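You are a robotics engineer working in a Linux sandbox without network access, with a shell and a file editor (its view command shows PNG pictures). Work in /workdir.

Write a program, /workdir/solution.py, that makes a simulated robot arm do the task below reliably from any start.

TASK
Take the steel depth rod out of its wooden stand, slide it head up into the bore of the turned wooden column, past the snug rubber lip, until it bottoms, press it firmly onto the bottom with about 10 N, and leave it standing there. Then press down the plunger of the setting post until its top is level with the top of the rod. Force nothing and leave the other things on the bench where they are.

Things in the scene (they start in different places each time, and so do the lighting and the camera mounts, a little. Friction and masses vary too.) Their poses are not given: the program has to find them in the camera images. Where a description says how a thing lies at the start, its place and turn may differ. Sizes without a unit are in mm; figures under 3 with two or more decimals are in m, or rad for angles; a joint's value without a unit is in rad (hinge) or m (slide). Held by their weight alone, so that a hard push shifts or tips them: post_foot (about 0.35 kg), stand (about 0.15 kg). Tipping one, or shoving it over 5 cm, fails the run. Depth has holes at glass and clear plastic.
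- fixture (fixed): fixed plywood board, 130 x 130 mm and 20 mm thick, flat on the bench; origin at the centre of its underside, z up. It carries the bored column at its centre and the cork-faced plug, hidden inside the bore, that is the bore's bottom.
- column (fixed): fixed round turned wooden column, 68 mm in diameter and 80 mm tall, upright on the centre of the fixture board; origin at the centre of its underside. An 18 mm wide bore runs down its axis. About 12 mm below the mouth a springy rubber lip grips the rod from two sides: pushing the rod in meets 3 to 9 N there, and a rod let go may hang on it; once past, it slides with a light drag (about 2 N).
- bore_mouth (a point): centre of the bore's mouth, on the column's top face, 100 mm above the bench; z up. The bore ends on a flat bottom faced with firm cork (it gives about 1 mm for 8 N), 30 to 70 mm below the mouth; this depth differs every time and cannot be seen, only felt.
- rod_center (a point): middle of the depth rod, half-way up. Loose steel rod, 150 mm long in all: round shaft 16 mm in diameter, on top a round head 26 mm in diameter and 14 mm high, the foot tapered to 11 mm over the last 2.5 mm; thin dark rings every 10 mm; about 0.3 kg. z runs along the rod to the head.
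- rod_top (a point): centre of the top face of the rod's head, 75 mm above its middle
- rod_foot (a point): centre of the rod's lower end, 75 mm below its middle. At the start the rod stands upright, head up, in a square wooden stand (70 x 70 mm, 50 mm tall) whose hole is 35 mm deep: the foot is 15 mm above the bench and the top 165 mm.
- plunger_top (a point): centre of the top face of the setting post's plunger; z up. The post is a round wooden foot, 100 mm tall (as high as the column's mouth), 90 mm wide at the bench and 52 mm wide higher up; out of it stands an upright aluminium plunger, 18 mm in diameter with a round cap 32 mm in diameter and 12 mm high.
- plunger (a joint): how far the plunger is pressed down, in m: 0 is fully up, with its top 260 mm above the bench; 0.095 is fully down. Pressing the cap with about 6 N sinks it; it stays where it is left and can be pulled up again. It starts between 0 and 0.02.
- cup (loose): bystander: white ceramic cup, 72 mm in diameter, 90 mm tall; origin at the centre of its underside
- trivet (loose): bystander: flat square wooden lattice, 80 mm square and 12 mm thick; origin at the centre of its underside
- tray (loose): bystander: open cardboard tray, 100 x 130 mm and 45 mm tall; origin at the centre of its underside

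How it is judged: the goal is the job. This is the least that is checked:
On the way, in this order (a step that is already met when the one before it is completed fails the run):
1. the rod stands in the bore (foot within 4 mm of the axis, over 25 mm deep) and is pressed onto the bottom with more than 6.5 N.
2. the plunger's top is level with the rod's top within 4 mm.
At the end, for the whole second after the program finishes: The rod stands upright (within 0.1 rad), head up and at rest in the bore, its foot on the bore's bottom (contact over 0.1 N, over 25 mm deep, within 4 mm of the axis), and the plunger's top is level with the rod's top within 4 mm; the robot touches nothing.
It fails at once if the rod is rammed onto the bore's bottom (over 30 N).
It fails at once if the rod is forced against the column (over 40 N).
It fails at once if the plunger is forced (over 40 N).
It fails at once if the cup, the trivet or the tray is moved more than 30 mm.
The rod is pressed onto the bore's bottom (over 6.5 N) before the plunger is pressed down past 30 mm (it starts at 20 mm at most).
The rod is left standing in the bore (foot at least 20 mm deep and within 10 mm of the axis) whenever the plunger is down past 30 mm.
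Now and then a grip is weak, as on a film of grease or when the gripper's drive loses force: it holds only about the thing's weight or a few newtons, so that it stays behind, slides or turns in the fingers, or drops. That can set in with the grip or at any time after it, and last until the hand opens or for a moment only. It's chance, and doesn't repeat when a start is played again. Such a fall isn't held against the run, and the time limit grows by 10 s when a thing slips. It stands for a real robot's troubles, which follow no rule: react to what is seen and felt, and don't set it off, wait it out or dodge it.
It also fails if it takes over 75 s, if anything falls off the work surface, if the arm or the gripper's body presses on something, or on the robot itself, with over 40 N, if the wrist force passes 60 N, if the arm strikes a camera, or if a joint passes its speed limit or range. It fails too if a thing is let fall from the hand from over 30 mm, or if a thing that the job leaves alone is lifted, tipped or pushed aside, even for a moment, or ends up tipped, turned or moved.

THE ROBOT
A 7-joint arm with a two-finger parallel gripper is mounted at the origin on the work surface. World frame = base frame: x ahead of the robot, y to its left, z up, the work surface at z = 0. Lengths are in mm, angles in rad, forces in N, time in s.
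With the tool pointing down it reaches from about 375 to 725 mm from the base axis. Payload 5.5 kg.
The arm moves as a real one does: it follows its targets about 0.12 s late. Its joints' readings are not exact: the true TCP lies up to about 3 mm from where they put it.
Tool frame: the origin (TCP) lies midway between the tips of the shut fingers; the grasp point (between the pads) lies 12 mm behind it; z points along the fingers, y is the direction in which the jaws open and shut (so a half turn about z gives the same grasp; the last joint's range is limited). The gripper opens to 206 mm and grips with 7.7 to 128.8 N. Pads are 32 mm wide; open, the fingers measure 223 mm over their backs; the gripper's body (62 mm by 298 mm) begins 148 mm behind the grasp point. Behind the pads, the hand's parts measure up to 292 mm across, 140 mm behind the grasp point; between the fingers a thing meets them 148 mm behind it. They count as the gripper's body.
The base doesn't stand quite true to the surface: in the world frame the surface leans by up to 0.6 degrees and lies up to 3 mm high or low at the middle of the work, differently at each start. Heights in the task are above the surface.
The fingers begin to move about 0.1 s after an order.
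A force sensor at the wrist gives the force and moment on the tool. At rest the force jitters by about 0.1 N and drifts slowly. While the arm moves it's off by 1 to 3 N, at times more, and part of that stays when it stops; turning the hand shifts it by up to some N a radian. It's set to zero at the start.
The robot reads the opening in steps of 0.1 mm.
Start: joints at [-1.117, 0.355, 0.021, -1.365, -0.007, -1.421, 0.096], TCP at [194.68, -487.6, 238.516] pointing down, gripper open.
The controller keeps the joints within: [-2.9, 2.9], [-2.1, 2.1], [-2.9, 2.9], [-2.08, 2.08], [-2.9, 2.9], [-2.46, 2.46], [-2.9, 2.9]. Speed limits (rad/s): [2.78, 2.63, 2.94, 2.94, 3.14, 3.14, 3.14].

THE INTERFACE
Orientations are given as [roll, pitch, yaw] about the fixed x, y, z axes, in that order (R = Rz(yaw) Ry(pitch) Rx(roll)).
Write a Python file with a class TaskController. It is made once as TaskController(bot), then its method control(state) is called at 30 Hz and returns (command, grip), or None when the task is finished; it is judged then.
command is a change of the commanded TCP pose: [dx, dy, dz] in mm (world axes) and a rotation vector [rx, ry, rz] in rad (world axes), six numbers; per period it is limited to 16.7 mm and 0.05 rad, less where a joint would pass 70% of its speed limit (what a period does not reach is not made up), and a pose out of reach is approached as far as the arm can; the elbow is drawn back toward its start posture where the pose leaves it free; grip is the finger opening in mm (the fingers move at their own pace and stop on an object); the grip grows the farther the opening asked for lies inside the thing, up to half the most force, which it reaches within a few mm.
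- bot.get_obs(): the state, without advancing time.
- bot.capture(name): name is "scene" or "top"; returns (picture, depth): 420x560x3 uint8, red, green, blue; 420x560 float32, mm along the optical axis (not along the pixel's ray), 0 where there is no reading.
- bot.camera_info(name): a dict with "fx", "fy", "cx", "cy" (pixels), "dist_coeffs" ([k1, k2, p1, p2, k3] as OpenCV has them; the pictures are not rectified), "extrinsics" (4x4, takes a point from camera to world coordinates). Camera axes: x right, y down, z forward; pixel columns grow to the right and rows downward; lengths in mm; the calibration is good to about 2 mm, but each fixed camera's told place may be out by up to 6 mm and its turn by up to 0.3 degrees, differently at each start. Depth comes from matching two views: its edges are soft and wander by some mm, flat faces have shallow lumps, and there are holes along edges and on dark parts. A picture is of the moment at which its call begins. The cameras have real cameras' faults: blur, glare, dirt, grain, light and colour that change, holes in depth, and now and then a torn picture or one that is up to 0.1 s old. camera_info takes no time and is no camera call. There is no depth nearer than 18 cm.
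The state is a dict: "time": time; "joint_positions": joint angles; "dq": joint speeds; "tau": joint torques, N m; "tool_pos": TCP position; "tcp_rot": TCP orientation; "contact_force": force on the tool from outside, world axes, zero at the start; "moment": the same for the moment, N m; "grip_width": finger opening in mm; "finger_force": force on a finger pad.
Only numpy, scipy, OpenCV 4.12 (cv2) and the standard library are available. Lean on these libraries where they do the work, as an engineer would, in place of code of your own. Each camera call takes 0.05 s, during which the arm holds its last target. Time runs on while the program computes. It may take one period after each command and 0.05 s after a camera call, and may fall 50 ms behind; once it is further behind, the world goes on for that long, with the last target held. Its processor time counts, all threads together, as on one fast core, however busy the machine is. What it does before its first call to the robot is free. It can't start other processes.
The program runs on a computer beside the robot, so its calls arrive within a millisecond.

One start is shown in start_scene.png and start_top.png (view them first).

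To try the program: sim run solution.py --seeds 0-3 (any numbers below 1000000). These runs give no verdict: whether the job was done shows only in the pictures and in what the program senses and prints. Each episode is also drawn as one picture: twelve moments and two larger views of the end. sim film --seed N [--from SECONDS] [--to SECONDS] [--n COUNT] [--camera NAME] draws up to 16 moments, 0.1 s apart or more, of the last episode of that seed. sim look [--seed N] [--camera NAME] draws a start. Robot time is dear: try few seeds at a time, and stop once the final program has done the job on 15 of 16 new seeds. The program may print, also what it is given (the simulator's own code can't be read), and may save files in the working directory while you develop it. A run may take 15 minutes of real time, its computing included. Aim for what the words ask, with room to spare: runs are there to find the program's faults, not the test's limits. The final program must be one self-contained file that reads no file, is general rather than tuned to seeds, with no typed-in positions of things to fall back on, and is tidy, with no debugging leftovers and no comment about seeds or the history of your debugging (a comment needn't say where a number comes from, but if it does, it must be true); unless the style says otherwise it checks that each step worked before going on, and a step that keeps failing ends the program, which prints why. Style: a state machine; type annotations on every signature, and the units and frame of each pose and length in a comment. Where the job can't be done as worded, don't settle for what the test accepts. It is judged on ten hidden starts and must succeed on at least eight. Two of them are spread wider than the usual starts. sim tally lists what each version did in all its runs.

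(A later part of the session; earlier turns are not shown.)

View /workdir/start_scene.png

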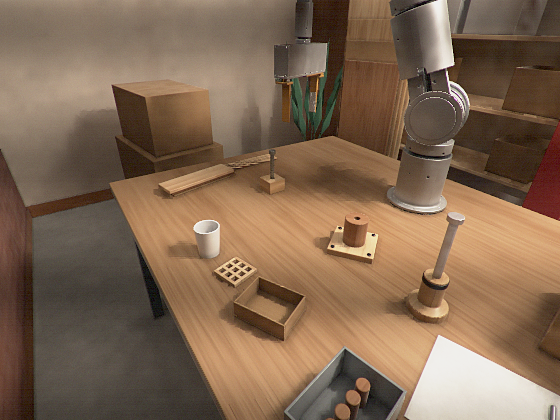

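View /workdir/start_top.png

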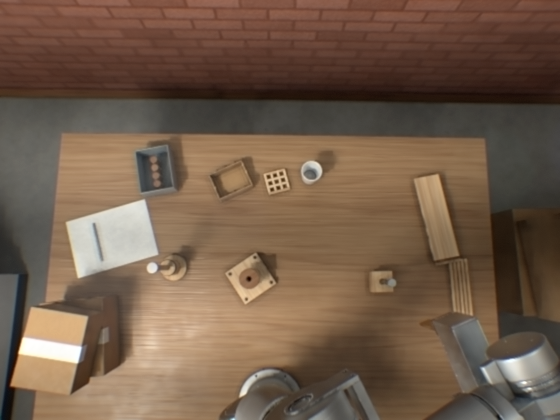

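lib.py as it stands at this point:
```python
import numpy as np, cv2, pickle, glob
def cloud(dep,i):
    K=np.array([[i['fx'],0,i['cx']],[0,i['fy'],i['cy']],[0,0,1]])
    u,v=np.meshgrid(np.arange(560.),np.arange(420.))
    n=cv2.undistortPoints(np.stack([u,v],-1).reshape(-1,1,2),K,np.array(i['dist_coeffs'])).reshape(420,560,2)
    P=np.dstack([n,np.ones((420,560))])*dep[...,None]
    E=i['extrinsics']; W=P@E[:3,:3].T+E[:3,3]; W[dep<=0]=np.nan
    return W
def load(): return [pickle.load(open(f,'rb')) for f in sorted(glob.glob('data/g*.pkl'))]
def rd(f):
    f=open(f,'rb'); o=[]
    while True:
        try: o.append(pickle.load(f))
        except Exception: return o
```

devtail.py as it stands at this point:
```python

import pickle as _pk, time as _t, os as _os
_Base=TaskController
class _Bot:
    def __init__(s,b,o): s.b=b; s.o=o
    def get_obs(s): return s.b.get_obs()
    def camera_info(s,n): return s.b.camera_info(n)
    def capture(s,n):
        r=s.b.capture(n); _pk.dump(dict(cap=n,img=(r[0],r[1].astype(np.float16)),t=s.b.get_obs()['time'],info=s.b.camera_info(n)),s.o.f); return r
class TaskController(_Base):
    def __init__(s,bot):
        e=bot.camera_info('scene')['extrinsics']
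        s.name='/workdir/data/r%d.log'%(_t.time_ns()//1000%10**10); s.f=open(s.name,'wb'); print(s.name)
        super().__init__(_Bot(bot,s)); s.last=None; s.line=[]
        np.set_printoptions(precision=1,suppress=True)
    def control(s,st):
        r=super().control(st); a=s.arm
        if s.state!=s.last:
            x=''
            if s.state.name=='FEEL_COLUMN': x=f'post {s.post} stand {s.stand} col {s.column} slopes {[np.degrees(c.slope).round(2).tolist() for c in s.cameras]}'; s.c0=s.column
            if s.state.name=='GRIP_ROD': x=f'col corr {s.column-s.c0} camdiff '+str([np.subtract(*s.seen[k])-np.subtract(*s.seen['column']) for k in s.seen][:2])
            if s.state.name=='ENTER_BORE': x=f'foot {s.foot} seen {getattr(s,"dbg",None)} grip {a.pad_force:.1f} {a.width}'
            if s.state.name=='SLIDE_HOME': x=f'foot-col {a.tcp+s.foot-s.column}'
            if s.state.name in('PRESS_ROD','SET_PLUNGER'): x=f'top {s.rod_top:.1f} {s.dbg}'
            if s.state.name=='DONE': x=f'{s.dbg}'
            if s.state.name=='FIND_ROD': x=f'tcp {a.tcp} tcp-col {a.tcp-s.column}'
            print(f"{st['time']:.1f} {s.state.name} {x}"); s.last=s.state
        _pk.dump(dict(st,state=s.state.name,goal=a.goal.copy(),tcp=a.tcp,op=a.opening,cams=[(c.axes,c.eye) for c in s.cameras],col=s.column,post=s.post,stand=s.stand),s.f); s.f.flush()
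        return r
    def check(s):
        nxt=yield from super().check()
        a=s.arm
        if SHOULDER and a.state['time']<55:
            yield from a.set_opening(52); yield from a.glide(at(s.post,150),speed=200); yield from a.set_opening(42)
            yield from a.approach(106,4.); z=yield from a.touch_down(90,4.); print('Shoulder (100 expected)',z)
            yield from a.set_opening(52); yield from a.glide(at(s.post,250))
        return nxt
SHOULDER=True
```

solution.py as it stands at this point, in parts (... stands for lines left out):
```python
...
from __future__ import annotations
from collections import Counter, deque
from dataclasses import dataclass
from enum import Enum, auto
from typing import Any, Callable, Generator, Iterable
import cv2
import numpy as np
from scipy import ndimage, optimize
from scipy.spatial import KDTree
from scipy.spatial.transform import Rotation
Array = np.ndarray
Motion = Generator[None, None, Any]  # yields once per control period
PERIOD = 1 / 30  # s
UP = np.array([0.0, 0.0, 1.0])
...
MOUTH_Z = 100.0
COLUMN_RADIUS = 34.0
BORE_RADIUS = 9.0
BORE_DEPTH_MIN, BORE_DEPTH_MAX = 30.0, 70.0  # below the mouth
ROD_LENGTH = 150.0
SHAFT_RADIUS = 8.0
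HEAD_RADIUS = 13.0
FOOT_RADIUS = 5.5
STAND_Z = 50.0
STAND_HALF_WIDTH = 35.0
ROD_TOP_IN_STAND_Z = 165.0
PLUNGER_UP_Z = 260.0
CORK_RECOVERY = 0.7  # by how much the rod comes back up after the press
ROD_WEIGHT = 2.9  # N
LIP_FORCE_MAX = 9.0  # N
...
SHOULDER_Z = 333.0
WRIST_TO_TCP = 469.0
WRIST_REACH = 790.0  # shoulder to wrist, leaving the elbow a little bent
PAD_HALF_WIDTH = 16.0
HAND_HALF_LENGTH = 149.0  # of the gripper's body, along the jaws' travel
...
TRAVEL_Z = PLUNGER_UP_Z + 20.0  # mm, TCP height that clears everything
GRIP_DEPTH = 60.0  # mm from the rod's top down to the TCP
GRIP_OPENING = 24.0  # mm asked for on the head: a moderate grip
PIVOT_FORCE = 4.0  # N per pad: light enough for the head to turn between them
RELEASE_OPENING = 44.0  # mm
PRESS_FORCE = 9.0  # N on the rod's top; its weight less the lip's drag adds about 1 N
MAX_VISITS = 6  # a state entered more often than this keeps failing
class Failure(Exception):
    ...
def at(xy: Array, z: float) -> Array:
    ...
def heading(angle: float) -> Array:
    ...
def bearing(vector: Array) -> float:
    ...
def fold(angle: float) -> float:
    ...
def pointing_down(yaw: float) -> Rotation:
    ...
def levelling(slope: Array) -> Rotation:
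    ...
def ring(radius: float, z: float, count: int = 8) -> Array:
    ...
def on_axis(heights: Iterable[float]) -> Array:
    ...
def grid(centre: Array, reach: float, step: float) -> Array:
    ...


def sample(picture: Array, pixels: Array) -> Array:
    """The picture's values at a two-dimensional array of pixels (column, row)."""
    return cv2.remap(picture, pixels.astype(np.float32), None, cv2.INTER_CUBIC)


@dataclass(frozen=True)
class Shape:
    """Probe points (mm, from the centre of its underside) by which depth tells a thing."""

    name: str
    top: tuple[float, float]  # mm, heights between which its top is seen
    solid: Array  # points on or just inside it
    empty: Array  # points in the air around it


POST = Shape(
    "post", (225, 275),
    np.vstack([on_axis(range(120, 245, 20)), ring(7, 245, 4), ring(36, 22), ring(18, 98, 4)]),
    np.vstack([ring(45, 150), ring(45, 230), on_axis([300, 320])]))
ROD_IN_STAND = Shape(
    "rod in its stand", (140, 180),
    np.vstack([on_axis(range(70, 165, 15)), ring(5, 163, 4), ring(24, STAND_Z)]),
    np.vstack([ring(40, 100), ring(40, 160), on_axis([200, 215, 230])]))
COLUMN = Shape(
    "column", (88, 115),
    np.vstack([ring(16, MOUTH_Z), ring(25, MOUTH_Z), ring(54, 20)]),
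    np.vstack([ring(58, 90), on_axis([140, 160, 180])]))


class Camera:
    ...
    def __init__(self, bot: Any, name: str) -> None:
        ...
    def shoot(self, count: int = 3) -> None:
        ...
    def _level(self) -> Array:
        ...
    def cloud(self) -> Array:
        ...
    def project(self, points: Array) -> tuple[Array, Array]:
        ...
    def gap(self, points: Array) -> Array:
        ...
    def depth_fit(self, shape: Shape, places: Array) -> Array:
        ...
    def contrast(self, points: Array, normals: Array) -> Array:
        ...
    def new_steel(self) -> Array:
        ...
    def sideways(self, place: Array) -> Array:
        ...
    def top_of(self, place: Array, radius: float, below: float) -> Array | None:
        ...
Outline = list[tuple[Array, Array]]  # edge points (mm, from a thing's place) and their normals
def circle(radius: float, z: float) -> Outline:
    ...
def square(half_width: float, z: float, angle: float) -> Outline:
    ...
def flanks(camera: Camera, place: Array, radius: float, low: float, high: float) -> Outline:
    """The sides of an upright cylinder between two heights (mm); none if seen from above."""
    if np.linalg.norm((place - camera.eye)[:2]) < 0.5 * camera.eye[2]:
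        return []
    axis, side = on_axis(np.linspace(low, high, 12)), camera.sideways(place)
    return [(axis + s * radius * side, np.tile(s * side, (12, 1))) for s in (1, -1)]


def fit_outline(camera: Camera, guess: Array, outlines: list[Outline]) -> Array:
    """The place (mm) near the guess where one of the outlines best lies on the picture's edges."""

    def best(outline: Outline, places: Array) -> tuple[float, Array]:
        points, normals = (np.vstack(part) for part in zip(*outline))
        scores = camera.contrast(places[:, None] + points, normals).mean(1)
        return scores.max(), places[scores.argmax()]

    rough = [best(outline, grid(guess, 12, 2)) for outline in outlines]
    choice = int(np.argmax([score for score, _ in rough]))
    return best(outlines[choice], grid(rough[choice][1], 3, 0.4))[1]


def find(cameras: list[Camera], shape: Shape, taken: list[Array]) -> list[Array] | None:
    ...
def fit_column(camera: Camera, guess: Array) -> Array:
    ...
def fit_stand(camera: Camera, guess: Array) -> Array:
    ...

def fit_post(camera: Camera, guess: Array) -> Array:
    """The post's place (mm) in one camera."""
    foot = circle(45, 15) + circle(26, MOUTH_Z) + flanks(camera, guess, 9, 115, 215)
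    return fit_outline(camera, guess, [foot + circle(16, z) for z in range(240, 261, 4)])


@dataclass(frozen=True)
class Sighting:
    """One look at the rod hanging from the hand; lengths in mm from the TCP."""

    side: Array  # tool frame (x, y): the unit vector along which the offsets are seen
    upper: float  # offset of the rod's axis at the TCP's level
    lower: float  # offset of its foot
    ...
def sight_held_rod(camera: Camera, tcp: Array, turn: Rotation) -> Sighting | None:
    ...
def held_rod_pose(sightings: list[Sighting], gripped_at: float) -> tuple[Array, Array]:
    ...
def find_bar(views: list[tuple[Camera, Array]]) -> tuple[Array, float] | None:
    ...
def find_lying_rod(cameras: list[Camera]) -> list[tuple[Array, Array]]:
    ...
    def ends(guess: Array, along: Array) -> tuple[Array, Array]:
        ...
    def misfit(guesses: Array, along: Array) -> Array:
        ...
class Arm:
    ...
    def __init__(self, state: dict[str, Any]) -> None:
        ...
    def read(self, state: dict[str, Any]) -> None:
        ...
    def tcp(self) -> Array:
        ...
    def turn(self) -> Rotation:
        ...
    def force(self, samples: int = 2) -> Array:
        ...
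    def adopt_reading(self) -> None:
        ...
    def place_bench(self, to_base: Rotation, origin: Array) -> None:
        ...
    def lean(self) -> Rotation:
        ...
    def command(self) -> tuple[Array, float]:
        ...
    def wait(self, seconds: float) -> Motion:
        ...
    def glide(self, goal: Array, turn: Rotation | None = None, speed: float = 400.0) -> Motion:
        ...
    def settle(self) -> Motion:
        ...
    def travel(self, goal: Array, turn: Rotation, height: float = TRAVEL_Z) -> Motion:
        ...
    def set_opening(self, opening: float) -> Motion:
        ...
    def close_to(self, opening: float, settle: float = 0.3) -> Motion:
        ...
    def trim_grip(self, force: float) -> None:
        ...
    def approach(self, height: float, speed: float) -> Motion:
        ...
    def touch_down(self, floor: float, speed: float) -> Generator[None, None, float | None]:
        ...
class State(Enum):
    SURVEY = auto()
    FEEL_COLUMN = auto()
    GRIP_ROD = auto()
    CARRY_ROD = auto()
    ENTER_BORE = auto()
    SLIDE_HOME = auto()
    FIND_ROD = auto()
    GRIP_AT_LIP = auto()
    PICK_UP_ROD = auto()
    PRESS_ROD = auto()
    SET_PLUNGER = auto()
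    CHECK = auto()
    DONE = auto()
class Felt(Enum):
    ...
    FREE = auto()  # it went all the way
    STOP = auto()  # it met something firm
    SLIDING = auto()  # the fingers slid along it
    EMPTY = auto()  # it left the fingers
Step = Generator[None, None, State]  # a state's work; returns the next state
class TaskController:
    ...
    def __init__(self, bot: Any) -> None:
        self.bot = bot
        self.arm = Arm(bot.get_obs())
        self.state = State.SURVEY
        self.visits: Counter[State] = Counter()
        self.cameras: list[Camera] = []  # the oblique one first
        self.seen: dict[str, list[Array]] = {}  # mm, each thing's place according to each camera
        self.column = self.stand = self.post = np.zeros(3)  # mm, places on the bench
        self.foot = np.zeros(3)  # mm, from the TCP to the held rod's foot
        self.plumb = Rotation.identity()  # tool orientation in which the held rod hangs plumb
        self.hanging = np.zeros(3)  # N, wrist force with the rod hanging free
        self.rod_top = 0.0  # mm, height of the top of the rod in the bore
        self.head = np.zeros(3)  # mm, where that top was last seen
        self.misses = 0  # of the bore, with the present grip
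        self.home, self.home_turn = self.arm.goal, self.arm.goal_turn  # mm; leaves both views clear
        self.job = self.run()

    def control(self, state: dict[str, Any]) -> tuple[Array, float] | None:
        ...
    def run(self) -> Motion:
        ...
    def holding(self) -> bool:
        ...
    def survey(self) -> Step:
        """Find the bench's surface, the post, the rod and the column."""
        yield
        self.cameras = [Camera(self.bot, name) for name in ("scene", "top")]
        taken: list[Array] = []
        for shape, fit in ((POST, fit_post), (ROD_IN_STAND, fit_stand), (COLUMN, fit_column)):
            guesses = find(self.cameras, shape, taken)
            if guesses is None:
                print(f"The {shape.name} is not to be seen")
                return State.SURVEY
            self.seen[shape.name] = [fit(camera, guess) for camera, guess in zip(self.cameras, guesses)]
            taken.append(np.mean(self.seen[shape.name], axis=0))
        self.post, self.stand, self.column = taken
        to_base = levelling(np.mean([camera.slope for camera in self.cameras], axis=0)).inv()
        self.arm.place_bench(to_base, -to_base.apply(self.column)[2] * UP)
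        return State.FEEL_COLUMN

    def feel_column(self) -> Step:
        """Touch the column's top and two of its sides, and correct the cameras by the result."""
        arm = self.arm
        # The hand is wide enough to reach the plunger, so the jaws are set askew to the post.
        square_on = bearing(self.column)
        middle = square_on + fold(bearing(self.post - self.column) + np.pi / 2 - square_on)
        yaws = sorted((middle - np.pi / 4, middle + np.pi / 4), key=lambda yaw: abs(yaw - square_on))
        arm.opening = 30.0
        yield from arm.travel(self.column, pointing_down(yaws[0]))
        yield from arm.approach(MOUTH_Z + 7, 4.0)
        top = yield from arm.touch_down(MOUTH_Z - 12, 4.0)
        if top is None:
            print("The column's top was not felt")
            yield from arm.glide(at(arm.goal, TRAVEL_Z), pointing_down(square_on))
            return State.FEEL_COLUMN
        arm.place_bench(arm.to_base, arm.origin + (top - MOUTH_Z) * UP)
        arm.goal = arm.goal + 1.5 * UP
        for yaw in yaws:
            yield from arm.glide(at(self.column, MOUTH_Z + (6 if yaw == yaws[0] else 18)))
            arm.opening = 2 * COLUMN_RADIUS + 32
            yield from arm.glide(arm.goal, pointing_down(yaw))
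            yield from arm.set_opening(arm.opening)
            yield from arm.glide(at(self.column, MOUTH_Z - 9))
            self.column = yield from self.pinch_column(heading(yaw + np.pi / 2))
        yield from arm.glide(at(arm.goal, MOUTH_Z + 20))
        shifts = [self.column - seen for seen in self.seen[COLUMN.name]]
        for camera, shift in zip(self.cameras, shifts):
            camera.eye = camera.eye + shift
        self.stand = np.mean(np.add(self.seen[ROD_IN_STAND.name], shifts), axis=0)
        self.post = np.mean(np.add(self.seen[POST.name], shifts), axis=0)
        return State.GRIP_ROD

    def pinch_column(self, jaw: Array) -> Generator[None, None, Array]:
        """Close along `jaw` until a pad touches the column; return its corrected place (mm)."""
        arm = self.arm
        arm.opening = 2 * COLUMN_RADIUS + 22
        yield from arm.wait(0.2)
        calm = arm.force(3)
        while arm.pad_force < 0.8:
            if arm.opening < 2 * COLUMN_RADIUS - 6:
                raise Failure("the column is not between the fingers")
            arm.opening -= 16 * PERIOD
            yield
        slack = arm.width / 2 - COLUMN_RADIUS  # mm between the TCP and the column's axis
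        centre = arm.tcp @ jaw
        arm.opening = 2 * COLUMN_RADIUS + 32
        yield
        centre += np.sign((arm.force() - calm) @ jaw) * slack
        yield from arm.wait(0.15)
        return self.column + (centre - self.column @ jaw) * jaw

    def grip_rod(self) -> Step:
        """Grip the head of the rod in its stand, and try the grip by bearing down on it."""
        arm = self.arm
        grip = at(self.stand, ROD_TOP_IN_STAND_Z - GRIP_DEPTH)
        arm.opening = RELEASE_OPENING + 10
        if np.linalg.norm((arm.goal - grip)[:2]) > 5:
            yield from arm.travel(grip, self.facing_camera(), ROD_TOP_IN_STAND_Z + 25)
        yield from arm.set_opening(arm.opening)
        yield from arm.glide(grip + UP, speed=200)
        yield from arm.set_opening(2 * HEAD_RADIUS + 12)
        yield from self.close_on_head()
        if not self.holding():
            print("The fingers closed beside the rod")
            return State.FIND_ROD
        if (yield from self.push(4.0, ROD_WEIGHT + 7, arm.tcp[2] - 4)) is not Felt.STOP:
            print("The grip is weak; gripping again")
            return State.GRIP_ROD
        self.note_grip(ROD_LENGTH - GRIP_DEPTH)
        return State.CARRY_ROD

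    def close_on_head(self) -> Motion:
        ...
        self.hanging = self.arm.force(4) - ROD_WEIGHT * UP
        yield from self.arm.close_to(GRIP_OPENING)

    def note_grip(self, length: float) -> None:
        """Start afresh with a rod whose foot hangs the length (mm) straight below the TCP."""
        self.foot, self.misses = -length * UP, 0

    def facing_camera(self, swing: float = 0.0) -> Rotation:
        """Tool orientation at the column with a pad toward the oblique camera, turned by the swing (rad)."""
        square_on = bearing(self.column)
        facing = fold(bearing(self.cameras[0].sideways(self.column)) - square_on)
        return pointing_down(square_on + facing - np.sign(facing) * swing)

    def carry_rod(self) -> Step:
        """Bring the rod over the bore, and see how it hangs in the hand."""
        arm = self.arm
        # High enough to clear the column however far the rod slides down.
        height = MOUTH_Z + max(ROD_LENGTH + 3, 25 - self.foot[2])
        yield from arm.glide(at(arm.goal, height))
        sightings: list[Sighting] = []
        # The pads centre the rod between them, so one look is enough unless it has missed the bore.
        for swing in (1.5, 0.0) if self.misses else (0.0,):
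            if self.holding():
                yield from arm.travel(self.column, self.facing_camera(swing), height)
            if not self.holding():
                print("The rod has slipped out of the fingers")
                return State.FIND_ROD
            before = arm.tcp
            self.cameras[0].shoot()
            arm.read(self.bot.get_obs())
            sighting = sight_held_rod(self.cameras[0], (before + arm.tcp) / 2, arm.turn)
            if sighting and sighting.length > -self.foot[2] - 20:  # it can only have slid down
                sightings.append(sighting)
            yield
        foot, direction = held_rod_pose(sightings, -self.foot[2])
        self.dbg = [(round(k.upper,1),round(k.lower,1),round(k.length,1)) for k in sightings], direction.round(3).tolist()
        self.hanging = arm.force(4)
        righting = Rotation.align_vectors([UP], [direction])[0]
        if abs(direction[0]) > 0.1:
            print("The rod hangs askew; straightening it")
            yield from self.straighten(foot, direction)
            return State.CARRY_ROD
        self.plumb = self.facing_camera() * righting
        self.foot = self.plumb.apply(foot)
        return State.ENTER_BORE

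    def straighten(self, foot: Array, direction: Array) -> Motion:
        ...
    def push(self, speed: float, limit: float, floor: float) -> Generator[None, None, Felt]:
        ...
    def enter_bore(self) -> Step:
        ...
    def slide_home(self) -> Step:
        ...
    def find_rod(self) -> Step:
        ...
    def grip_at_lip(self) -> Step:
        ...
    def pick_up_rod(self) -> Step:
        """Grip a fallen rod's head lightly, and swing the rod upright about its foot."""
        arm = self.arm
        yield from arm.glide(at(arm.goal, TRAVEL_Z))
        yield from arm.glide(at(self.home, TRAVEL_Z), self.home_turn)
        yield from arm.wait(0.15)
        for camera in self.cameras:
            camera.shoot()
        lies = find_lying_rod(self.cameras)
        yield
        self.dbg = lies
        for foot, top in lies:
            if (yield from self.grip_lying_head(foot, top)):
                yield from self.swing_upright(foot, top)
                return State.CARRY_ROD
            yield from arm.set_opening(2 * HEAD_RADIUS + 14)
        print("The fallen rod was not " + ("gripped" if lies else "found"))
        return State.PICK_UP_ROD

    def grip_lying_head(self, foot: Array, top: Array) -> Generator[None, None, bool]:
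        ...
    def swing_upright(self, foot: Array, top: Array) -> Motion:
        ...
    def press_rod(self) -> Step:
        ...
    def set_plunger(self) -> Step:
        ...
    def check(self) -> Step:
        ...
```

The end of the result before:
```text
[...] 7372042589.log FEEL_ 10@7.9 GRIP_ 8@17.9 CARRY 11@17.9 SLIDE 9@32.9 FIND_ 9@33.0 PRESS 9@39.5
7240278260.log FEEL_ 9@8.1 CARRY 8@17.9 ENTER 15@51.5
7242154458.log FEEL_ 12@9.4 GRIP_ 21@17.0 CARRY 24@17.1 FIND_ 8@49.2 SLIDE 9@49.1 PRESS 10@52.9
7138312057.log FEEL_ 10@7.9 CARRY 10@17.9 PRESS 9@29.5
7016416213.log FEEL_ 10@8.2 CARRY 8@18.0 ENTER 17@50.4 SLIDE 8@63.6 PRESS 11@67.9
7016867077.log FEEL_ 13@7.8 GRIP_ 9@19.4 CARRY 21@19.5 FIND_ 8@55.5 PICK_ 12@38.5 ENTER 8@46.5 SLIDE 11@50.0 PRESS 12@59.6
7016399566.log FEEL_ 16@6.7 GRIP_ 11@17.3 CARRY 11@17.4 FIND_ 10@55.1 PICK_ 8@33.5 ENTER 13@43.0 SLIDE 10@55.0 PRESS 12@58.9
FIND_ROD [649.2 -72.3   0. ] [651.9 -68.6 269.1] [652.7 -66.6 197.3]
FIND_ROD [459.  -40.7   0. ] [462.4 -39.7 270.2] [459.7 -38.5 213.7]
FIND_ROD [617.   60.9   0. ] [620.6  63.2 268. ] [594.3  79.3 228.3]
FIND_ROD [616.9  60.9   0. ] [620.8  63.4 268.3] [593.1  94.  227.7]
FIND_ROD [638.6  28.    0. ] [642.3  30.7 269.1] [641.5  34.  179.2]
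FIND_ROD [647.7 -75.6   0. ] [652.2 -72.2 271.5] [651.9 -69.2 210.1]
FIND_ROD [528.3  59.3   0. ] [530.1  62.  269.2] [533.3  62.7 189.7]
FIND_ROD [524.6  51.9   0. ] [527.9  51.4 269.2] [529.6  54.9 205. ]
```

```bash
cd /workdir; cp solution.py prev.py; python3 - <<'E'
import re
s=open('solution.py').read()
s=re.sub(r'\n *self\.dbg = [^\n]*','',s); s=re.sub(r'\n *if DBG:[^\n]*','',s); s=s.replace("DBG=1\n","\n")
a=s.index("def fit_outline"); b=s.index("@dataclass(frozen=True)\nclass Sighting")
s=s[:a]+'''def column_outlines(camera: Camera, place: Array) -> list[Outline]:
    """The column's edges, as the camera sees them near the place (mm)."""
    top = circle(BORE_RADIUS, MOUTH_Z) + circle(COLUMN_RADIUS, MOUTH_Z)
    return [top + flanks(camera, place, COLUMN_RADIUS, 25, 95)]


def stand_outlines(camera: Camera, place: Array) -> list[Outline]:
    """The edges of the rod in its stand near the place (mm), for each turn of the stand."""
    rod = circle(HEAD_RADIUS, ROD_TOP_IN_STAND_Z) + flanks(camera, place, SHAFT_RADIUS, 60, 135)
    return [rod + square(STAND_HALF_WIDTH, STAND_Z, a) for a in np.radians(np.arange(0, 90, 4))]


def post_outlines(camera: Camera, place: Array) -> list[Outline]:
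    """The post's edges near the place (mm), for each height of its cap."""
    foot = circle(45, 15) + circle(26, MOUTH_Z) + flanks(camera, place, 9, 115, 215)
    return [foot + circle(16, z) for z in range(240, 261, 4)]


def fit_edges(
    cameras: list[Camera], guess: Array, outlines: Callable[[Camera, Array], list[Outline]]
) -> Array:
    """The place (mm) near the guess where one of a thing's outlines best lies on the pictures' edges."""

    def best(variant: tuple[Outline, ...], places: Array) -> tuple[float, Array]:
        scores = np.zeros(len(places))
        for camera, outline in zip(cameras, variant):
            points, normals = (np.vstack(part) for part in zip(*outline))
            scores += camera.contrast(places[:, None] + points, normals).mean(1)
        return scores.max(), places[scores.argmax()]

    variants = list(zip(*(outlines(camera, guess) for camera in cameras)))
    rough = [best(variant, grid(guess, 12, 2)) for variant in variants]
    choice = int(np.argmax([score for score, _ in rough]))
    return best(variants[choice], grid(rough[choice][1], 3, 0.4))[1]


def fit_depth(cameras: list[Camera], guess: Array, shape: Shape) -> Array:
    """The place (mm) near the guess where the shape best agrees with the depth."""
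    places = grid(guess, 20, 2)
    scores = np.mean([camera.depth_fit(shape, places) for camera in cameras], axis=0)
    return np.average(places, axis=0, weights=np.maximum(scores - scores.max() + 0.15, 0))


def find(cameras: list[Camera], shape: Shape) -> Array | None:
    """The rough place (mm) of the shape anywhere in the working area, if it is there."""
    points = np.vstack([camera.cloud() for camera in cameras])
    points = points[(points[:, 2] > shape.top[0]) & (points[:, 2] < shape.top[1])]
    places = np.unique(np.round(points * [1, 1, 0] / 8), axis=0) * 8
    if not len(places):
        return None
    scores = sum(camera.depth_fit(shape, places) for camera in cameras)
    return fit_depth(cameras, places[scores.argmax()], shape) if scores.max() > 0.6 else None


'''+s[b:]
s=s.replace('''    name: str
    top: tuple''','''    top: tuple''').replace('''    "post", (225''','''    (225''').replace('''    "rod in its stand", (140''','''    (140''').replace('''    "column", (88''','''    (88''')
s=s.replace("        self.seen: dict[str, list[Array]] = {}  # mm, each thing's place according to each camera\n","")
a=s.index("        taken: list[Array] = []"); b=s.index("        to_base = levelling(np.mean")
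s=s[:a]+'''        column = find(self.cameras, COLUMN)
        if column is None:
            print("The column is not to be seen")
            return State.SURVEY
        # The cameras disagree by some mm: shift them until they agree on the column.
        seen = [fit_edges([c], fit_depth([c], column, COLUMN), column_outlines) for c in self.cameras]
        self.column = np.mean(seen, axis=0)
        for camera, place in zip(self.cameras, seen):
            camera.eye = camera.eye + self.column - place
        post, stand = find(self.cameras, POST), find(self.cameras, ROD_IN_STAND)
        if post is None or stand is None:
            print(f"The {'post' if post is None else 'rod'} is not to be seen")
            return State.SURVEY
        self.post = fit_edges(self.cameras, post, post_outlines)
        self.stand = fit_edges(self.cameras, stand, stand_outlines)
'''+s[b:]
a=s.index("        shifts = [self.column"); b=s.index("        return State.GRIP_ROD\n\n    def pinch")
s=s[:a]+'''        shift = self.column - seen
        for camera in self.cameras:
            camera.eye = camera.eye + shift
        self.stand, self.post = self.stand + shift, self.post + shift
'''+s[b:]
s=s.replace('''        arm = self.arm
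        # The hand is wide enough''','''        arm, seen = self.arm, self.column
        # The hand is wide enough''')
s=s.replace('''        for camera in self.cameras:
            camera.shoot()
        lies =''','''        for camera in self.cameras:
            camera.shoot()
        stand = find(self.cameras, ROD_IN_STAND)
        if stand is not None and np.linalg.norm(stand - self.stand) < 50:
            self.stand = fit_edges(self.cameras, stand, stand_outlines)
            return State.GRIP_ROD
        lies =''')
s=s.replace("yield from arm.travel(grip, self.facing_camera(), ROD_TOP_IN_STAND_Z + 25)","""turn = pointing_down(bearing(grip) + np.clip(self.facing_yaw() - bearing(grip), -0.9, 0.9))
            yield from self.cross(grip, turn, ROD_TOP_IN_STAND_Z + 25)""")
a=s.index("    def facing_camera("); b=s.index("    def carry_rod")
s=s[:a]+'''    def facing_yaw(self, swing: float = 0.0) -> float:
        """Tool yaw (rad) at the column with a pad toward the oblique camera, less the swing (rad)."""
        square_on = bearing(self.column)
        facing = fold(bearing(self.cameras[0].sideways(self.column)) - square_on)
        return square_on + facing - np.sign(facing) * swing

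    def cross(self, goal: Array, turn: Rotation, height: float) -> Motion:
        """Travel to over the goal (mm) at a height (mm) too low to pass over the post."""
        start, way = self.arm.goal * [1, 1, 0], (goal - self.arm.goal) * [1, 1, 0]
        share = (self.post - start) @ way / max(way @ way, 1.0)
        if 0 < share < 1 and np.linalg.norm(start + share * way - self.post) < 80:
            inside = self.post - 130 * heading(bearing(self.post))
            yield from self.arm.travel(inside, pointing_down(bearing(inside)), height)
        yield from self.arm.travel(goal, turn, height)

'''+s[b:]
s=s.replace("arm.travel(self.column, self.facing_camera(swing), height)","self.cross(self.column, pointing_down(self.facing_yaw(swing)), height)").replace("self.facing_camera() * righting","arm.goal_turn * Rotation.align_vectors([UP], [direction])[0]").replace("        righting = Rotation.align_vectors([UP], [direction])[0]\n","")
s=s.replace("self.push(4.0, ROD_WEIGHT + 7, arm.tcp[2] - 4)","self.push(3.0, ROD_WEIGHT + 5, arm.tcp[2] - 3)")
open('solution.py','w').write(s)
d=open('devtail.py').read()
d=d.replace(""" camdiff '+str([np.subtract(*s.seen[k])-np.subtract(*s.seen['column']) for k in s.seen][:2])""","'").replace(""" seen {getattr(s,"dbg",None)}""",""" tilt {np.degrees((s.plumb*a.goal_turn.inv()).magnitude()):.1f}""").replace("x=f'top {s.rod_top:.1f} {s.dbg}'","x=f'top {s.rod_top:.1f} {s.head}'").replace("x=f'{s.dbg}'","x=str([s.cameras[0].top_of(p,22,s.rod_top+35) for p in (s.column,s.post)])").replace("SHOULDER=True","SHOULDER=False")
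open('devtail.py','w').write(d)
E
cat > surv.py <<'E'
import sys,time; from lib import *
import solution as S
np.set_printoptions(precision=1,suppress=True)
done=set()
for f in sorted(glob.glob('data/r*.log'))[::-1]:
    fh=open(f,'rb'); L=[pickle.load(fh) for _ in range(16)]
    C={n:[l for l in L if l.get('cap')==n] for n in('scene','top')}; key=round(C['top'][0]['info']['extrinsics'][0,3],2)
    if key in done: continue
    done.add(key); st=L[-1]
    class B:
        i=0
        def get_obs(s): return L[0]
        def camera_info(s,n): return C[n][0]['info']
        def capture(s,n): s.i+=1; i=C[n][s.i%5]['img']; return i[0],i[1].astype(np.float32)
    T=S.TaskController(B()); t=time.time(); list(T.survey()); t=time.time()-t
    m=[]
    for sh,p in((S.COLUMN,T.column),(S.POST,T.post),(S.ROD_IN_STAND,T.stand)):
        P=np.vstack([c.cloud() for c in T.cameras]); P=P[(P[:,2]>sh.top[0])&(P[:,2]<sh.top[1])]; P=np.unique(np.round(P*[1,1,0]/8),axis=0)*8
        sc=sum(c.depth_fit(sh,P) for c in T.cameras); m.append('%.2f/%.2f'%(sc.max(),sc[np.linalg.norm(P-p,axis=1)>45].max()))
    print(T.column[:2],T.post[:2],T.stand[:2],'d',(T.column-st['col'])[:2],(T.post-st['post'])[:2],(T.stand-st['stand'])[:2],m,round(t,1))
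E
python3 surv.py; python3 - <<'E'
from lib import *
Q=np.array([l['joint_positions'] for f in sorted(glob.glob('data/r7*.log')) for l in rd(f) if 'cap' not in l]); print(Q.min(0).round(2),Q.max(0).round(2))
E
```

```bash
cd /workdir; sed -n '/^class State/,$p' solution.py; awk 'length>110' solution.py
```

```text
[614.3  38.9] [607.6 285.7] [ 618.1 -160.7] d [-0.1 -0.1] [0.9 0.2] [0.2 0.5] ['1.88/0.79', '1.43/0.17', '1.63/0.79'] 0.8
[564.4  90.3] [512.7 332.3] [ 496.6 -151.9] d [-0.  0.] [-0.3 -0.4] [0.1 0.3] ['1.92/0.50', '1.57/0.41', '1.53/0.74'] 0.8
[458.6 -36.2] [456.  161.7] [ 491.7 -265.3] d [ 0.  -0.1] [-8.1 -5.9] [ 0.2 -0.3] ['1.88/0.34', '1.35/0.19', '1.32/0.37'] 0.7
[647.8 -67.9] [687.3 105.9] [ 556.7 -225.7] d [0.3 0.1] [-1.1 -2.1] [0.2 0.3] ['1.92/0.62', '1.39/0.10', '1.26/0.53'] 0.8
[579.8  47.9] [594.2 259.6] [ 472.7 -294.1] d [ 0.1 -0.1] [ 1.  -0.4] [-0.1  0.1] ['1.92/0.54', '1.48/0.19', '1.53/0.68'] 1.0
[512.3 102.5] [ 529.5 -209.7] [382.9 381.2] d [ 0.  -0.1] [1.1 2.2] [-0.1 -0.3] ['1.96/0.54', '1.13/0.12', '1.63/0.42'] 0.9
[607.2  52.4] [ 554.  -174.3] [491.5 225.8] d [0.2 0. ] [ -7.9 -11.6] [ 0.3 -0.3] ['1.92/0.67', '1.22/0.12', '1.58/0.47'] 1.0
[530.8  65. ] [512.  364.1] [ 630.6 -130.6] d [-0.1  0.1] [ 0.3 -0. ] [ 0.1 -0.4] ['1.92/0.75', '1.48/0.12', '1.42/0.84'] 0.9
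[617.6  70.6] [657.1 256.6] [ 454.4 -321. ] d [ 0.  -0.1] [ 0.5 -0.5] [-0.7 -1.4] ['1.92/0.42', '1.65/0.14', '1.42/0.89'] 0.9
[634.6  39.2] [612.6 248.3] [ 601.7 -344.3] d [-0.6 -0.1] [ 0.5 -0.6] [-2.6 -2.5] ['1.88/0.54', '1.52/0.16', '1.74/0.74'] 0.9
[473.   51.3] [ 415.5 -222.3] [689.7 170.1] d [ 0.1 -0. ] [0.6 1.2] [ 0.6 -0.6] ['1.79/0.46', '1.30/0.21', '1.68/0.63'] 0.7
[641.3  31.4] [ 674.1 -228. ] [516.  327.9] d [-0.1 -0.2] [-1.7 -3. ] [-0.3 -0.5] ['1.92/0.67', '1.48/0.16', '1.79/0.74'] 0.7
[645.6 -72.7] [633.1 215.5] [ 527.8 -276.9] d [-0.1 -0.1] [0.2 0.4] [0.8 0.7] ['1.92/0.46', '1.39/0.21', '1.79/0.63'] 0.8
[527.1  54. ] [ 522.9 -177. ] [479.1 343.8] d [-0.1  0. ] [-0.8 -0.7] [ 0.8 -1.2] ['1.92/0.38', '1.04/0.19', '1.89/0.37'] 0.8
[530.5  63.4] [ 581.6 -158.3] [643.4 225.2] d [-0.2 -0.1] [-0.5 -0.8] [0.3 0. ] ['1.83/0.46', '1.48/0.10', '1.74/0.79'] 0.9
[505.3   4.8] [ 549.3 -190.6] [572.4 232.9] d [0.2 0.1] [-2.2 -2.1] [ 0.8 -0.7] ['1.83/0.50', '1.48/0.14', '1.79/0.63'] 0.9
[-1.13 -0.13 -0.36 -2.07 -0.49 -2.01 -1.46] [ 0.88  1.03  0.59 -0.52  0.3  -0.67  1.76]
```

```text
class State(Enum):
    SURVEY = auto()
    FEEL_COLUMN = auto()
    GRIP_ROD = auto()
    CARRY_ROD = auto()
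    ENTER_BORE = auto()
    SLIDE_HOME = auto()
    FIND_ROD = auto()
    GRIP_AT_LIP = auto()
    PICK_UP_ROD = auto()
    PRESS_ROD = auto()
    SET_PLUNGER = auto()
    CHECK = auto()
    DONE = auto()


class Felt(Enum):
    """How a push on the held rod ended."""

    FREE = auto()  # it went all the way
    STOP = auto()  # it met something firm
    SLIDING = auto()  # the fingers slid along it
    EMPTY = auto()  # it left the fingers


Step = Generator[None, None, State]  # a state's work; returns the next state


class TaskController:
    """The state machine: each state does one step, checks it and names the next state."""

    def __init__(self, bot: Any) -> None:
        self.bot = bot
        self.arm = Arm(bot.get_obs())
        self.state = State.SURVEY
        self.visits: Counter[State] = Counter()
        self.cameras: list[Camera] = []  # the oblique one first
        self.column = self.stand = self.post = np.zeros(3)  # mm, places on the bench
        self.foot = np.zeros(3)  # mm, from the TCP to the held rod's foot
        self.plumb = Rotation.identity()  # tool orientation in which the held rod hangs plumb
        self.hanging = np.zeros(3)  # N, wrist force with the rod hanging free
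        self.rod_top = 0.0  # mm, height of the top of the rod in the bore
        self.head = np.zeros(3)  # mm, where that top was last seen
        self.misses = 0  # of the bore, with the present grip
        self.home, self.home_turn = self.arm.goal, self.arm.goal_turn  # mm; leaves both views clear
        self.job = self.run()

    def control(self, state: dict[str, Any]) -> tuple[Array, float] | None:
        """One control period: the step (mm, rad; base frame) and opening (mm), or None at the end."""
        self.arm.read(state)
        try:
            next(self.job)
        except StopIteration:
            return None
        except Failure as failure:
            print(f"Stopped in {self.state.name}: {failure}")
            return None
        return self.arm.command()

    def run(self) -> Motion:
        """Run the states until the job is done or one of them keeps failing."""
        while self.state is not State.DONE:
            self.visits[self.state] += 1
            if self.visits[self.state] > MAX_VISITS:
                raise Failure(f"the step did not work in {MAX_VISITS} tries")
            step: Callable[[], Step] = getattr(self, self.state.name.lower())
            self.state = yield from step()

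    def holding(self) -> bool:
        """Whether the rod's head is between the pads."""
        return max(self.arm.pad_forces) > 0.2

    def survey(self) -> Step:
        """Find the bench's surface, the post, the rod and the column."""
        yield
        self.cameras = [Camera(self.bot, name) for name in ("scene", "top")]
        column = find(self.cameras, COLUMN)
        if column is None:
            print("The column is not to be seen")
            return State.SURVEY
        # The cameras disagree by some mm: shift them until they agree on the column.
        seen = [fit_edges([c], fit_depth([c], column, COLUMN), column_outlines) for c in self.cameras]
        self.column = np.mean(seen, axis=0)
        for camera, place in zip(self.cameras, seen):
            camera.eye = camera.eye + self.column - place
        post, stand = find(self.cameras, POST), find(self.cameras, ROD_IN_STAND)
        if post is None or stand is None:
            print(f"The {'post' if post is None else 'rod'} is not to be seen")
            return State.SURVEY
        self.post = fit_edges(self.cameras, post, post_outlines)
        self.stand = fit_edges(self.cameras, stand, stand_outlines)
        to_base = levelling(np.mean([camera.slope for camera in self.cameras], axis=0)).inv()
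        self.arm.place_bench(to_base, -to_base.apply(self.column)[2] * UP)
        return State.FEEL_COLUMN

    def feel_column(self) -> Step:
        """Touch the column's top and two of its sides, and correct the cameras by the result."""
        arm, seen = self.arm, self.column
        # The hand is wide enough to reach the plunger, so the jaws are set askew to the post.
        square_on = bearing(self.column)
        middle = square_on + fold(bearing(self.post - self.column) + np.pi / 2 - square_on)
        yaws = sorted((middle - np.pi / 4, middle + np.pi / 4), key=lambda yaw: abs(yaw - square_on))
        arm.opening = 30.0
        yield from arm.travel(self.column, pointing_down(yaws[0]))
        yield from arm.approach(MOUTH_Z + 7, 4.0)
        top = yield from arm.touch_down(MOUTH_Z - 12, 4.0)
        if top is None:
            print("The column's top was not felt")
            yield from arm.glide(at(arm.goal, TRAVEL_Z), pointing_down(square_on))
            return State.FEEL_COLUMN
        arm.place_bench(arm.to_base, arm.origin + (top - MOUTH_Z) * UP)
        arm.goal = arm.goal + 1.5 * UP
        for yaw in yaws:
            yield from arm.glide(at(self.column, MOUTH_Z + (6 if yaw == yaws[0] else 18)))
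            arm.opening = 2 * COLUMN_RADIUS + 32
            yield from arm.glide(arm.goal, pointing_down(yaw))
            yield from arm.set_opening(arm.opening)
            yield from arm.glide(at(self.column, MOUTH_Z - 9))
            self.column = yield from self.pinch_column(heading(yaw + np.pi / 2))
        yield from arm.glide(at(arm.goal, MOUTH_Z + 20))
        shift = self.column - seen
        for camera in self.cameras:
            camera.eye = camera.eye + shift
        self.stand, self.post = self.stand + shift, self.post + shift
        return State.GRIP_ROD

    def pinch_column(self, jaw: Array) -> Generator[None, None, Array]:
        """Close along `jaw` until a pad touches the column; return its corrected place (mm)."""
        arm = self.arm
        arm.opening = 2 * COLUMN_RADIUS + 22
        yield from arm.wait(0.2)
        calm = arm.force(3)
        while arm.pad_force < 0.8:
            if arm.opening < 2 * COLUMN_RADIUS - 6:
                raise Failure("the column is not between the fingers")
            arm.opening -= 16 * PERIOD
            yield
        slack = arm.width / 2 - COLUMN_RADIUS  # mm between the TCP and the column's axis
        centre = arm.tcp @ jaw
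        arm.opening = 2 * COLUMN_RADIUS + 32
        yield
        centre += np.sign((arm.force() - calm) @ jaw) * slack
        yield from arm.wait(0.15)
        return self.column + (centre - self.column @ jaw) * jaw

    def grip_rod(self) -> Step:
        """Grip the head of the rod in its stand, and try the grip by bearing down on it."""
        arm = self.arm
        grip = at(self.stand, ROD_TOP_IN_STAND_Z - GRIP_DEPTH)
        arm.opening = RELEASE_OPENING + 10
        if np.linalg.norm((arm.goal - grip)[:2]) > 5:
            turn = pointing_down(bearing(grip) + np.clip(self.facing_yaw() - bearing(grip), -0.9, 0.9))
            yield from self.cross(grip, turn, ROD_TOP_IN_STAND_Z + 25)
        yield from arm.set_opening(arm.opening)
        yield from arm.glide(grip + UP, speed=200)
        yield from arm.set_opening(2 * HEAD_RADIUS + 12)
        yield from self.close_on_head()
        if not self.holding():
            print("The fingers closed beside the rod")
            return State.FIND_ROD
        if (yield from self.push(3.0, ROD_WEIGHT + 5, arm.tcp[2] - 3)) is not Felt.STOP:
            print("The grip is weak; gripping again")
            return State.GRIP_ROD
        self.note_grip(ROD_LENGTH - GRIP_DEPTH)
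        return State.CARRY_ROD

    def close_on_head(self) -> Motion:
        """Grip the head of the standing rod, noting the wrist force while the hand is still empty."""
        yield from self.arm.close_to(2 * HEAD_RADIUS + 2, settle=0.0)
        self.hanging = self.arm.force(4) - ROD_WEIGHT * UP
        yield from self.arm.close_to(GRIP_OPENING)

    def note_grip(self, length: float) -> None:
        """Start afresh with a rod whose foot hangs the length (mm) straight below the TCP."""
        self.foot, self.misses = -length * UP, 0

    def facing_yaw(self, swing: float = 0.0) -> float:
        """Tool yaw (rad) at the column with a pad toward the oblique camera, less the swing (rad)."""
        square_on = bearing(self.column)
        facing = fold(bearing(self.cameras[0].sideways(self.column)) - square_on)
        return square_on + facing - np.sign(facing) * swing

    def cross(self, goal: Array, turn: Rotation, height: float) -> Motion:
        """Travel to over the goal (mm) at a height (mm) too low to pass over the post."""
        start, way = self.arm.goal * [1, 1, 0], (goal - self.arm.goal) * [1, 1, 0]
        share = (self.post - start) @ way / max(way @ way, 1.0)
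        if 0 < share < 1 and np.linalg.norm(start + share * way - self.post) < 80:
            inside = self.post - 130 * heading(bearing(self.post))
            yield from self.arm.travel(inside, pointing_down(bearing(inside)), height)
        yield from self.arm.travel(goal, turn, height)

    def carry_rod(self) -> Step:
        """Bring the rod over the bore, and see how it hangs in the hand."""
        arm = self.arm
        # High enough to clear the column however far the rod slides down.
        height = MOUTH_Z + max(ROD_LENGTH + 3, 25 - self.foot[2])
        yield from arm.glide(at(arm.goal, height))
        sightings: list[Sighting] = []
        # The pads centre the rod between them, so one look is enough unless it has missed the bore.
        for swing in (1.5, 0.0) if self.misses else (0.0,):
            if self.holding():
                yield from self.cross(self.column, pointing_down(self.facing_yaw(swing)), height)
            if not self.holding():
                print("The rod has slipped out of the fingers")
                return State.FIND_ROD
            before = arm.tcp
            self.cameras[0].shoot()
            arm.read(self.bot.get_obs())
            sighting = sight_held_rod(self.cameras[0], (before + arm.tcp) / 2, arm.turn)
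            if sighting and sighting.length > -self.foot[2] - 20:  # it can only have slid down
                sightings.append(sighting)
            yield
        foot, direction = held_rod_pose(sightings, -self.foot[2])
        self.hanging = arm.force(4)
        if abs(direction[0]) > 0.1:
            print("The rod hangs askew; straightening it")
            yield from self.straighten(foot, direction)
            return State.CARRY_ROD
        self.plumb = arm.goal_turn * Rotation.align_vectors([UP], [direction])[0]
        self.foot = self.plumb.apply(foot)
        return State.ENTER_BORE

    def straighten(self, foot: Array, direction: Array) -> Motion:
        """Turn the rod between the pads by leading its foot against the column's side.

        The foot (mm) and the direction from head to foot are in the tool frame.
        """
        arm = self.arm
        head = foot - (ROD_LENGTH - 7) * direction  # mm, tool frame
        pad = arm.goal_turn.apply([1, 0, 0])
        beside = self.column - np.sign(direction[0]) * (COLUMN_RADIUS + SHAFT_RADIUS) * pad  # mm
        start = beside - (foot[0] + np.sign(direction[0]) * 10) * pad  # mm, TCP with the foot clear
        height = MOUTH_Z - 12 + foot[2]
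        yield from arm.glide(at(start, arm.goal[2]))
        yield from arm.glide(at(start, height))
        yield from arm.glide(at(beside - head[0] * pad, height), speed=70)
        yield from arm.wait(0.1)
        yield from arm.glide(arm.goal - np.sign(direction[0]) * 8 * pad)
        self.note_grip(ROD_LENGTH - 7 + head[2])

    def push(self, speed: float, limit: float, floor: float) -> Generator[None, None, Felt]:
        """Lower the held rod at the speed (mm/s) until the TCP is at the floor (mm).

        It gives way to side forces, and ends early when the upward force passes the limit (N)
        or when a force above the rod's weight lasts without growing: then the fingers slide.
        """
        arm = self.arm
        free_at = arm.tcp[2]  # mm, where the rod last moved freely
        while free_at > floor:
            force = arm.force() - self.hanging
            if not self.holding():
                return Felt.EMPTY
            if force[2] < ROD_WEIGHT + 1.3:
                free_at = arm.tcp[2]
            if force[2] > limit or free_at - arm.tcp[2] > 6:
                arm.goal = at(arm.goal, arm.tcp[2])
                return Felt.STOP if force[2] > limit else Felt.SLIDING
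            side = force * [1, 1, 0]
            side *= max(1 - 0.7 / max(np.linalg.norm(side), 1e-6), 0.0)
            arm.goal = arm.goal + (np.clip(0.8 * side, -4, 4) - speed * UP) * PERIOD
            yield
        return Felt.FREE

    def enter_bore(self) -> Step:
        """Feel for the mouth with the rod's foot; after a miss, also round about its place."""
        arm = self.arm
        pad, jaw = self.plumb.apply([[1, 0, 0], [0, 1, 0]])
        for offset in [0 * pad] + ([4 * pad, -4 * pad, 4 * jaw, -4 * jaw] if self.misses > 1 else []):
            entry = at(self.column + offset, MOUTH_Z) - self.foot  # mm, TCP with the foot at the mouth
            yield from arm.glide(at(entry, min(arm.goal[2], entry[2] + 35)), self.plumb)
            yield from arm.approach(entry[2] + 3, 5.0)
            if abs(arm.force(4) - self.hanging)[2] < 1.5:
                self.hanging = arm.force(4)
            felt = yield from self.push(5.0, 6.5, entry[2] - 2)
            if felt is Felt.FREE:  # from here on it may already be the lip that resists
                felt = yield from self.push(5.0, LIP_FORCE_MAX + 4, entry[2] - 6)
            if felt is Felt.FREE:
                return State.SLIDE_HOME
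            if felt is Felt.EMPTY:
                print("The rod has slipped out of the fingers")
                return State.FIND_ROD
            yield from arm.glide(arm.goal + 12 * UP)
        print("The rod's foot missed the bore")
        self.misses += 1
        return State.CARRY_ROD

    def slide_home(self) -> Step:
        """Push the rod past the lip until it meets the bottom."""
        arm = self.arm
        entry = MOUTH_Z - self.foot[2]  # mm, the TCP's height with the foot at the mouth
        felt = yield from self.push(10.0, 2 * LIP_FORCE_MAX + 2, entry - BORE_DEPTH_MIN + 6)
        if felt is Felt.FREE:
            floor = max(entry - BORE_DEPTH_MAX - 6, MOUTH_Z + 4)
            felt = yield from self.push(10.0, LIP_FORCE_MAX, floor)
        if felt is Felt.SLIDING:
            print("The rod slides in the fingers; gripping again")
            yield from arm.set_opening(2 * HEAD_RADIUS + 8)
            yield from self.close_on_head()
            self.foot = self.foot + 7 * UP
            return State.SLIDE_HOME
        self.rod_top = arm.tcp[2] + self.foot[2] + ROD_LENGTH if felt is Felt.STOP else 0.0
        yield from arm.wait(0.1)
        return State.FIND_ROD

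    def find_rod(self) -> Step:
        """Let go, rise clear, and see where the rod is."""
        arm, camera = self.arm, self.cameras[0]
        yield from arm.set_opening(RELEASE_OPENING)
        yield from arm.glide(at(arm.goal, TRAVEL_Z + 5))
        yield from arm.wait(0.15)
        camera.shoot()
        yield
        top = camera.top_of(self.column, 60, PLUNGER_UP_Z - 5)
        if top is not None and top[2] > MOUTH_Z + 50:
            self.head = top
            self.rod_top = max(self.rod_top, top[2])
            deep = MOUTH_Z + ROD_LENGTH - top[2] > BORE_DEPTH_MIN - 7
            upright = np.linalg.norm((top - self.column)[:2]) < 20
            return State.PRESS_ROD if deep and upright else State.GRIP_AT_LIP
        if camera.depth_fit(ROD_IN_STAND, grid(self.stand, 6, 2)).max() > 0.55:
            return State.GRIP_ROD
        return State.PICK_UP_ROD

    def grip_at_lip(self) -> Step:
        """Grip the rod where it hangs on the lip, and bring its head over the bore."""
        arm = self.arm
        lean = (self.head - self.column) * [1, 1, 0]
        across = fold(bearing(lean) - bearing(self.column)) if np.linalg.norm(lean) > 8 else 0.0
        arm.opening = RELEASE_OPENING + 20
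        yield from arm.travel(self.head, pointing_down(bearing(self.column) + across), arm.goal[2])
        yield from arm.glide(self.head - 45 * UP, speed=150)
        yield from arm.set_opening(2 * HEAD_RADIUS + 16)
        yield from self.close_on_head()
        if not self.holding():
            print("The fingers closed beside the rod")
            return State.FIND_ROD
        self.note_grip(ROD_LENGTH - 45)
        if self.head[2] > MOUTH_Z + ROD_LENGTH - 8:  # it stands on the column, beside the mouth
            return State.CARRY_ROD
        yield from arm.glide(at(self.column, arm.goal[2] + 1), speed=40)
        return State.SLIDE_HOME

    def pick_up_rod(self) -> Step:
        """Grip a fallen rod's head lightly, and swing the rod upright about its foot."""
        arm = self.arm
        yield from arm.glide(at(arm.goal, TRAVEL_Z))
        yield from arm.glide(at(self.home, TRAVEL_Z), self.home_turn)
        yield from arm.wait(0.15)
        for camera in self.cameras:
            camera.shoot()
        stand = find(self.cameras, ROD_IN_STAND)
        if stand is not None and np.linalg.norm(stand - self.stand) < 50:
            self.stand = fit_edges(self.cameras, stand, stand_outlines)
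            return State.GRIP_ROD
        lies = find_lying_rod(self.cameras)
        yield
        for foot, top in lies:
            if (yield from self.grip_lying_head(foot, top)):
                yield from self.swing_upright(foot, top)
                return State.CARRY_ROD
            yield from arm.set_opening(2 * HEAD_RADIUS + 14)
        print("The fallen rod was not " + ("gripped" if lies else "found"))
        return State.PICK_UP_ROD

    def grip_lying_head(self, foot: Array, top: Array) -> Generator[None, None, bool]:
        """Close lightly on the head of a rod lying from foot to top (mm); return whether it is held."""
        arm = self.arm
        along = (top - foot) / np.linalg.norm(top - foot)
        jaw = heading(bearing(along) + np.pi / 2)
        points = np.vstack([camera.cloud() for camera in self.cameras])
        for inset in (10, 19):  # mm from the top face: the second keeps off what the head has met
            grip = top - inset * along - (HEAD_RADIUS - 1.5) * UP  # mm, TCP
            around, from_post = points - grip, grip - self.post
            under_fingers = (abs(around @ along) < PAD_HALF_WIDTH) & (abs(around @ jaw) < 28)
            if (around[under_fingers, 2] > 36).sum() > 8 or (
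                    abs(from_post @ jaw) < HAND_HALF_LENGTH + 25 and -60 < from_post @ along < 110):
                continue
            arm.opening = 2 * HEAD_RADIUS + 14
            if np.linalg.norm((arm.goal - grip)[:2]) > 15:
                yaw = bearing(grip) + fold(bearing(along) - bearing(grip))
                yield from arm.travel(grip, pointing_down(yaw))
            else:
                yield from arm.glide(at(grip, arm.goal[2]))
            yield from arm.approach(grip[2] + 26, 7.0)
            if (yield from arm.touch_down(grip[2] - 1, 7.0)) is not None:
                if arm.tcp[2] > grip[2] + 9:
                    yield from arm.glide(arm.goal + 12 * UP)
                    continue
                arm.goal = arm.goal + UP
            yield from arm.close_to(2 * HEAD_RADIUS - 0.2)
            for _ in range(round(0.5 / PERIOD)):
                arm.trim_grip(PIVOT_FORCE)
                yield
            return arm.pad_force > 1
        raise Failure("there is no room for the hand where the rod has fallen")

    def swing_upright(self, foot: Array, top: Array) -> Motion:
        """Lead the lightly held head in an arc over the foot (mm), then grip it firmly."""
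        arm = self.arm
        along = (top - foot) / np.linalg.norm(top - foot)
        hinge = heading(bearing(along) - np.pi / 2)
        start, pivot, head = arm.goal, foot - SHAFT_RADIUS * UP, top - 7 * along  # mm
        for time in np.linspace(0, 1, round(2 / PERIOD)):
            share = time * time * (3 - 2 * time)
            swing = Rotation.from_rotvec(hinge * share * np.arccos(along[2]))
            # The arc ends a little low, which keeps the foot pressed to the bench.
            arm.goal = start + pivot + swing.apply(head - pivot) - head - 6 * share**3 * UP
            arm.trim_grip(PIVOT_FORCE)
            yield
        yield from arm.close_to(GRIP_OPENING)
        self.note_grip(arm.tcp[2] - pivot[2])

    def press_rod(self) -> Step:
        """Press the rod onto the bottom with the shut fingertips, and measure its top."""
        arm = self.arm
        expected, self.rod_top = self.rod_top, 0.0
        arm.opening = 0.0
        yield from arm.glide(at(self.column, expected + 30), pointing_down(arm.goal_turn.as_euler("xyz")[2]))
        yield from arm.set_opening(0.0)
        yield from arm.approach(expected + 6, 7.0)
        calm = arm.force(4) - 2 * arm.pad_force * UP
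        if (yield from arm.touch_down(self.head[2] - 12, 7.0)) is None:
            print("The rod's top was not felt")
            return State.FIND_ROD
        held = 0.0  # s for which the force has been right
        for _ in range(round(6 / PERIOD)):
            lack = PRESS_FORCE - (arm.force() - calm)[2]
            arm.goal = arm.goal - 0.35 * lack * PERIOD * UP
            held = held + PERIOD if abs(lack) < 1.2 else 0.0
            if held > 0.4:
                break
            yield
        else:
            print("The rod does not stand firm")
            return State.FIND_ROD
        top = arm.tcp[2] + CORK_RECOVERY
        yield from arm.glide(at(arm.goal, top + 2.5), speed=8)
        depth = MOUTH_Z + ROD_LENGTH - top
        if not BORE_DEPTH_MIN - 4 < depth < BORE_DEPTH_MAX + 4:
            print(f"The rod stops {depth:.0f} mm deep, where the bottom cannot be")
            return State.FIND_ROD
        self.rod_top = top
        return State.SET_PLUNGER

    def set_plunger(self) -> Step:
        """Press the plunger down with the shut fingertips to the height of the rod's top."""
        arm = self.arm
        yield from arm.travel(self.post, pointing_down(bearing(self.post)), PLUNGER_UP_Z + 12)
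        calm = arm.force(4)
        while True:
            # When the tool leans, the fingertips' edge lies lower than the TCP.
            left = arm.tcp[2] - PAD_HALF_WIDTH * arm.lean().magnitude() - self.rod_top  # mm
            if left < 0.25:
                break
            if np.linalg.norm(arm.force() - calm) > 20 or arm.goal[2] < self.rod_top - 8:
                print("The plunger does not give way")
                arm.goal = at(arm.goal, arm.tcp[2])
                return State.SET_PLUNGER
            arm.goal = arm.goal - np.clip(2 * left, 3, 25) * PERIOD * UP
            yield
        if arm.pad_force < 0.4:
            raise Failure("the plunger's cap is not under the fingertips")
        arm.goal = at(arm.goal, arm.tcp[2])
        return State.CHECK

    def check(self) -> Step:
        """Rise clear and see that the rod stands and that the plunger has stayed down."""
        arm, camera = self.arm, self.cameras[0]
        yield from arm.glide(at(arm.goal, self.rod_top + 50))
        yield from arm.wait(0.2)
        camera.shoot()
        yield
        rod, cap = (camera.top_of(place, 22, self.rod_top + 35) for place in (self.column, self.post))
        if rod is None or cap is None or max(abs(top[2] - self.rod_top) for top in (rod, cap)) > 10:
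            raise Failure("the camera does not bear out that the two tops are level")
        print(f"Done: the bore is {MOUTH_Z + ROD_LENGTH - self.rod_top:.1f} mm deep")
        return State.DONE
        return np.sqrt(np.linalg.norm(sample(self.colour, pixels + across) - sample(self.colour, pixels - across), axis=-1))
    tones = sample(camera.colour, camera.project(axis + np.array([-14, -3, 0, 3, 14])[:, None, None] * side)[0])
    """Middle (mm) and bearing (rad) of a rod-sized bar on the bench, in the cameras' pictures of new steel."""
```

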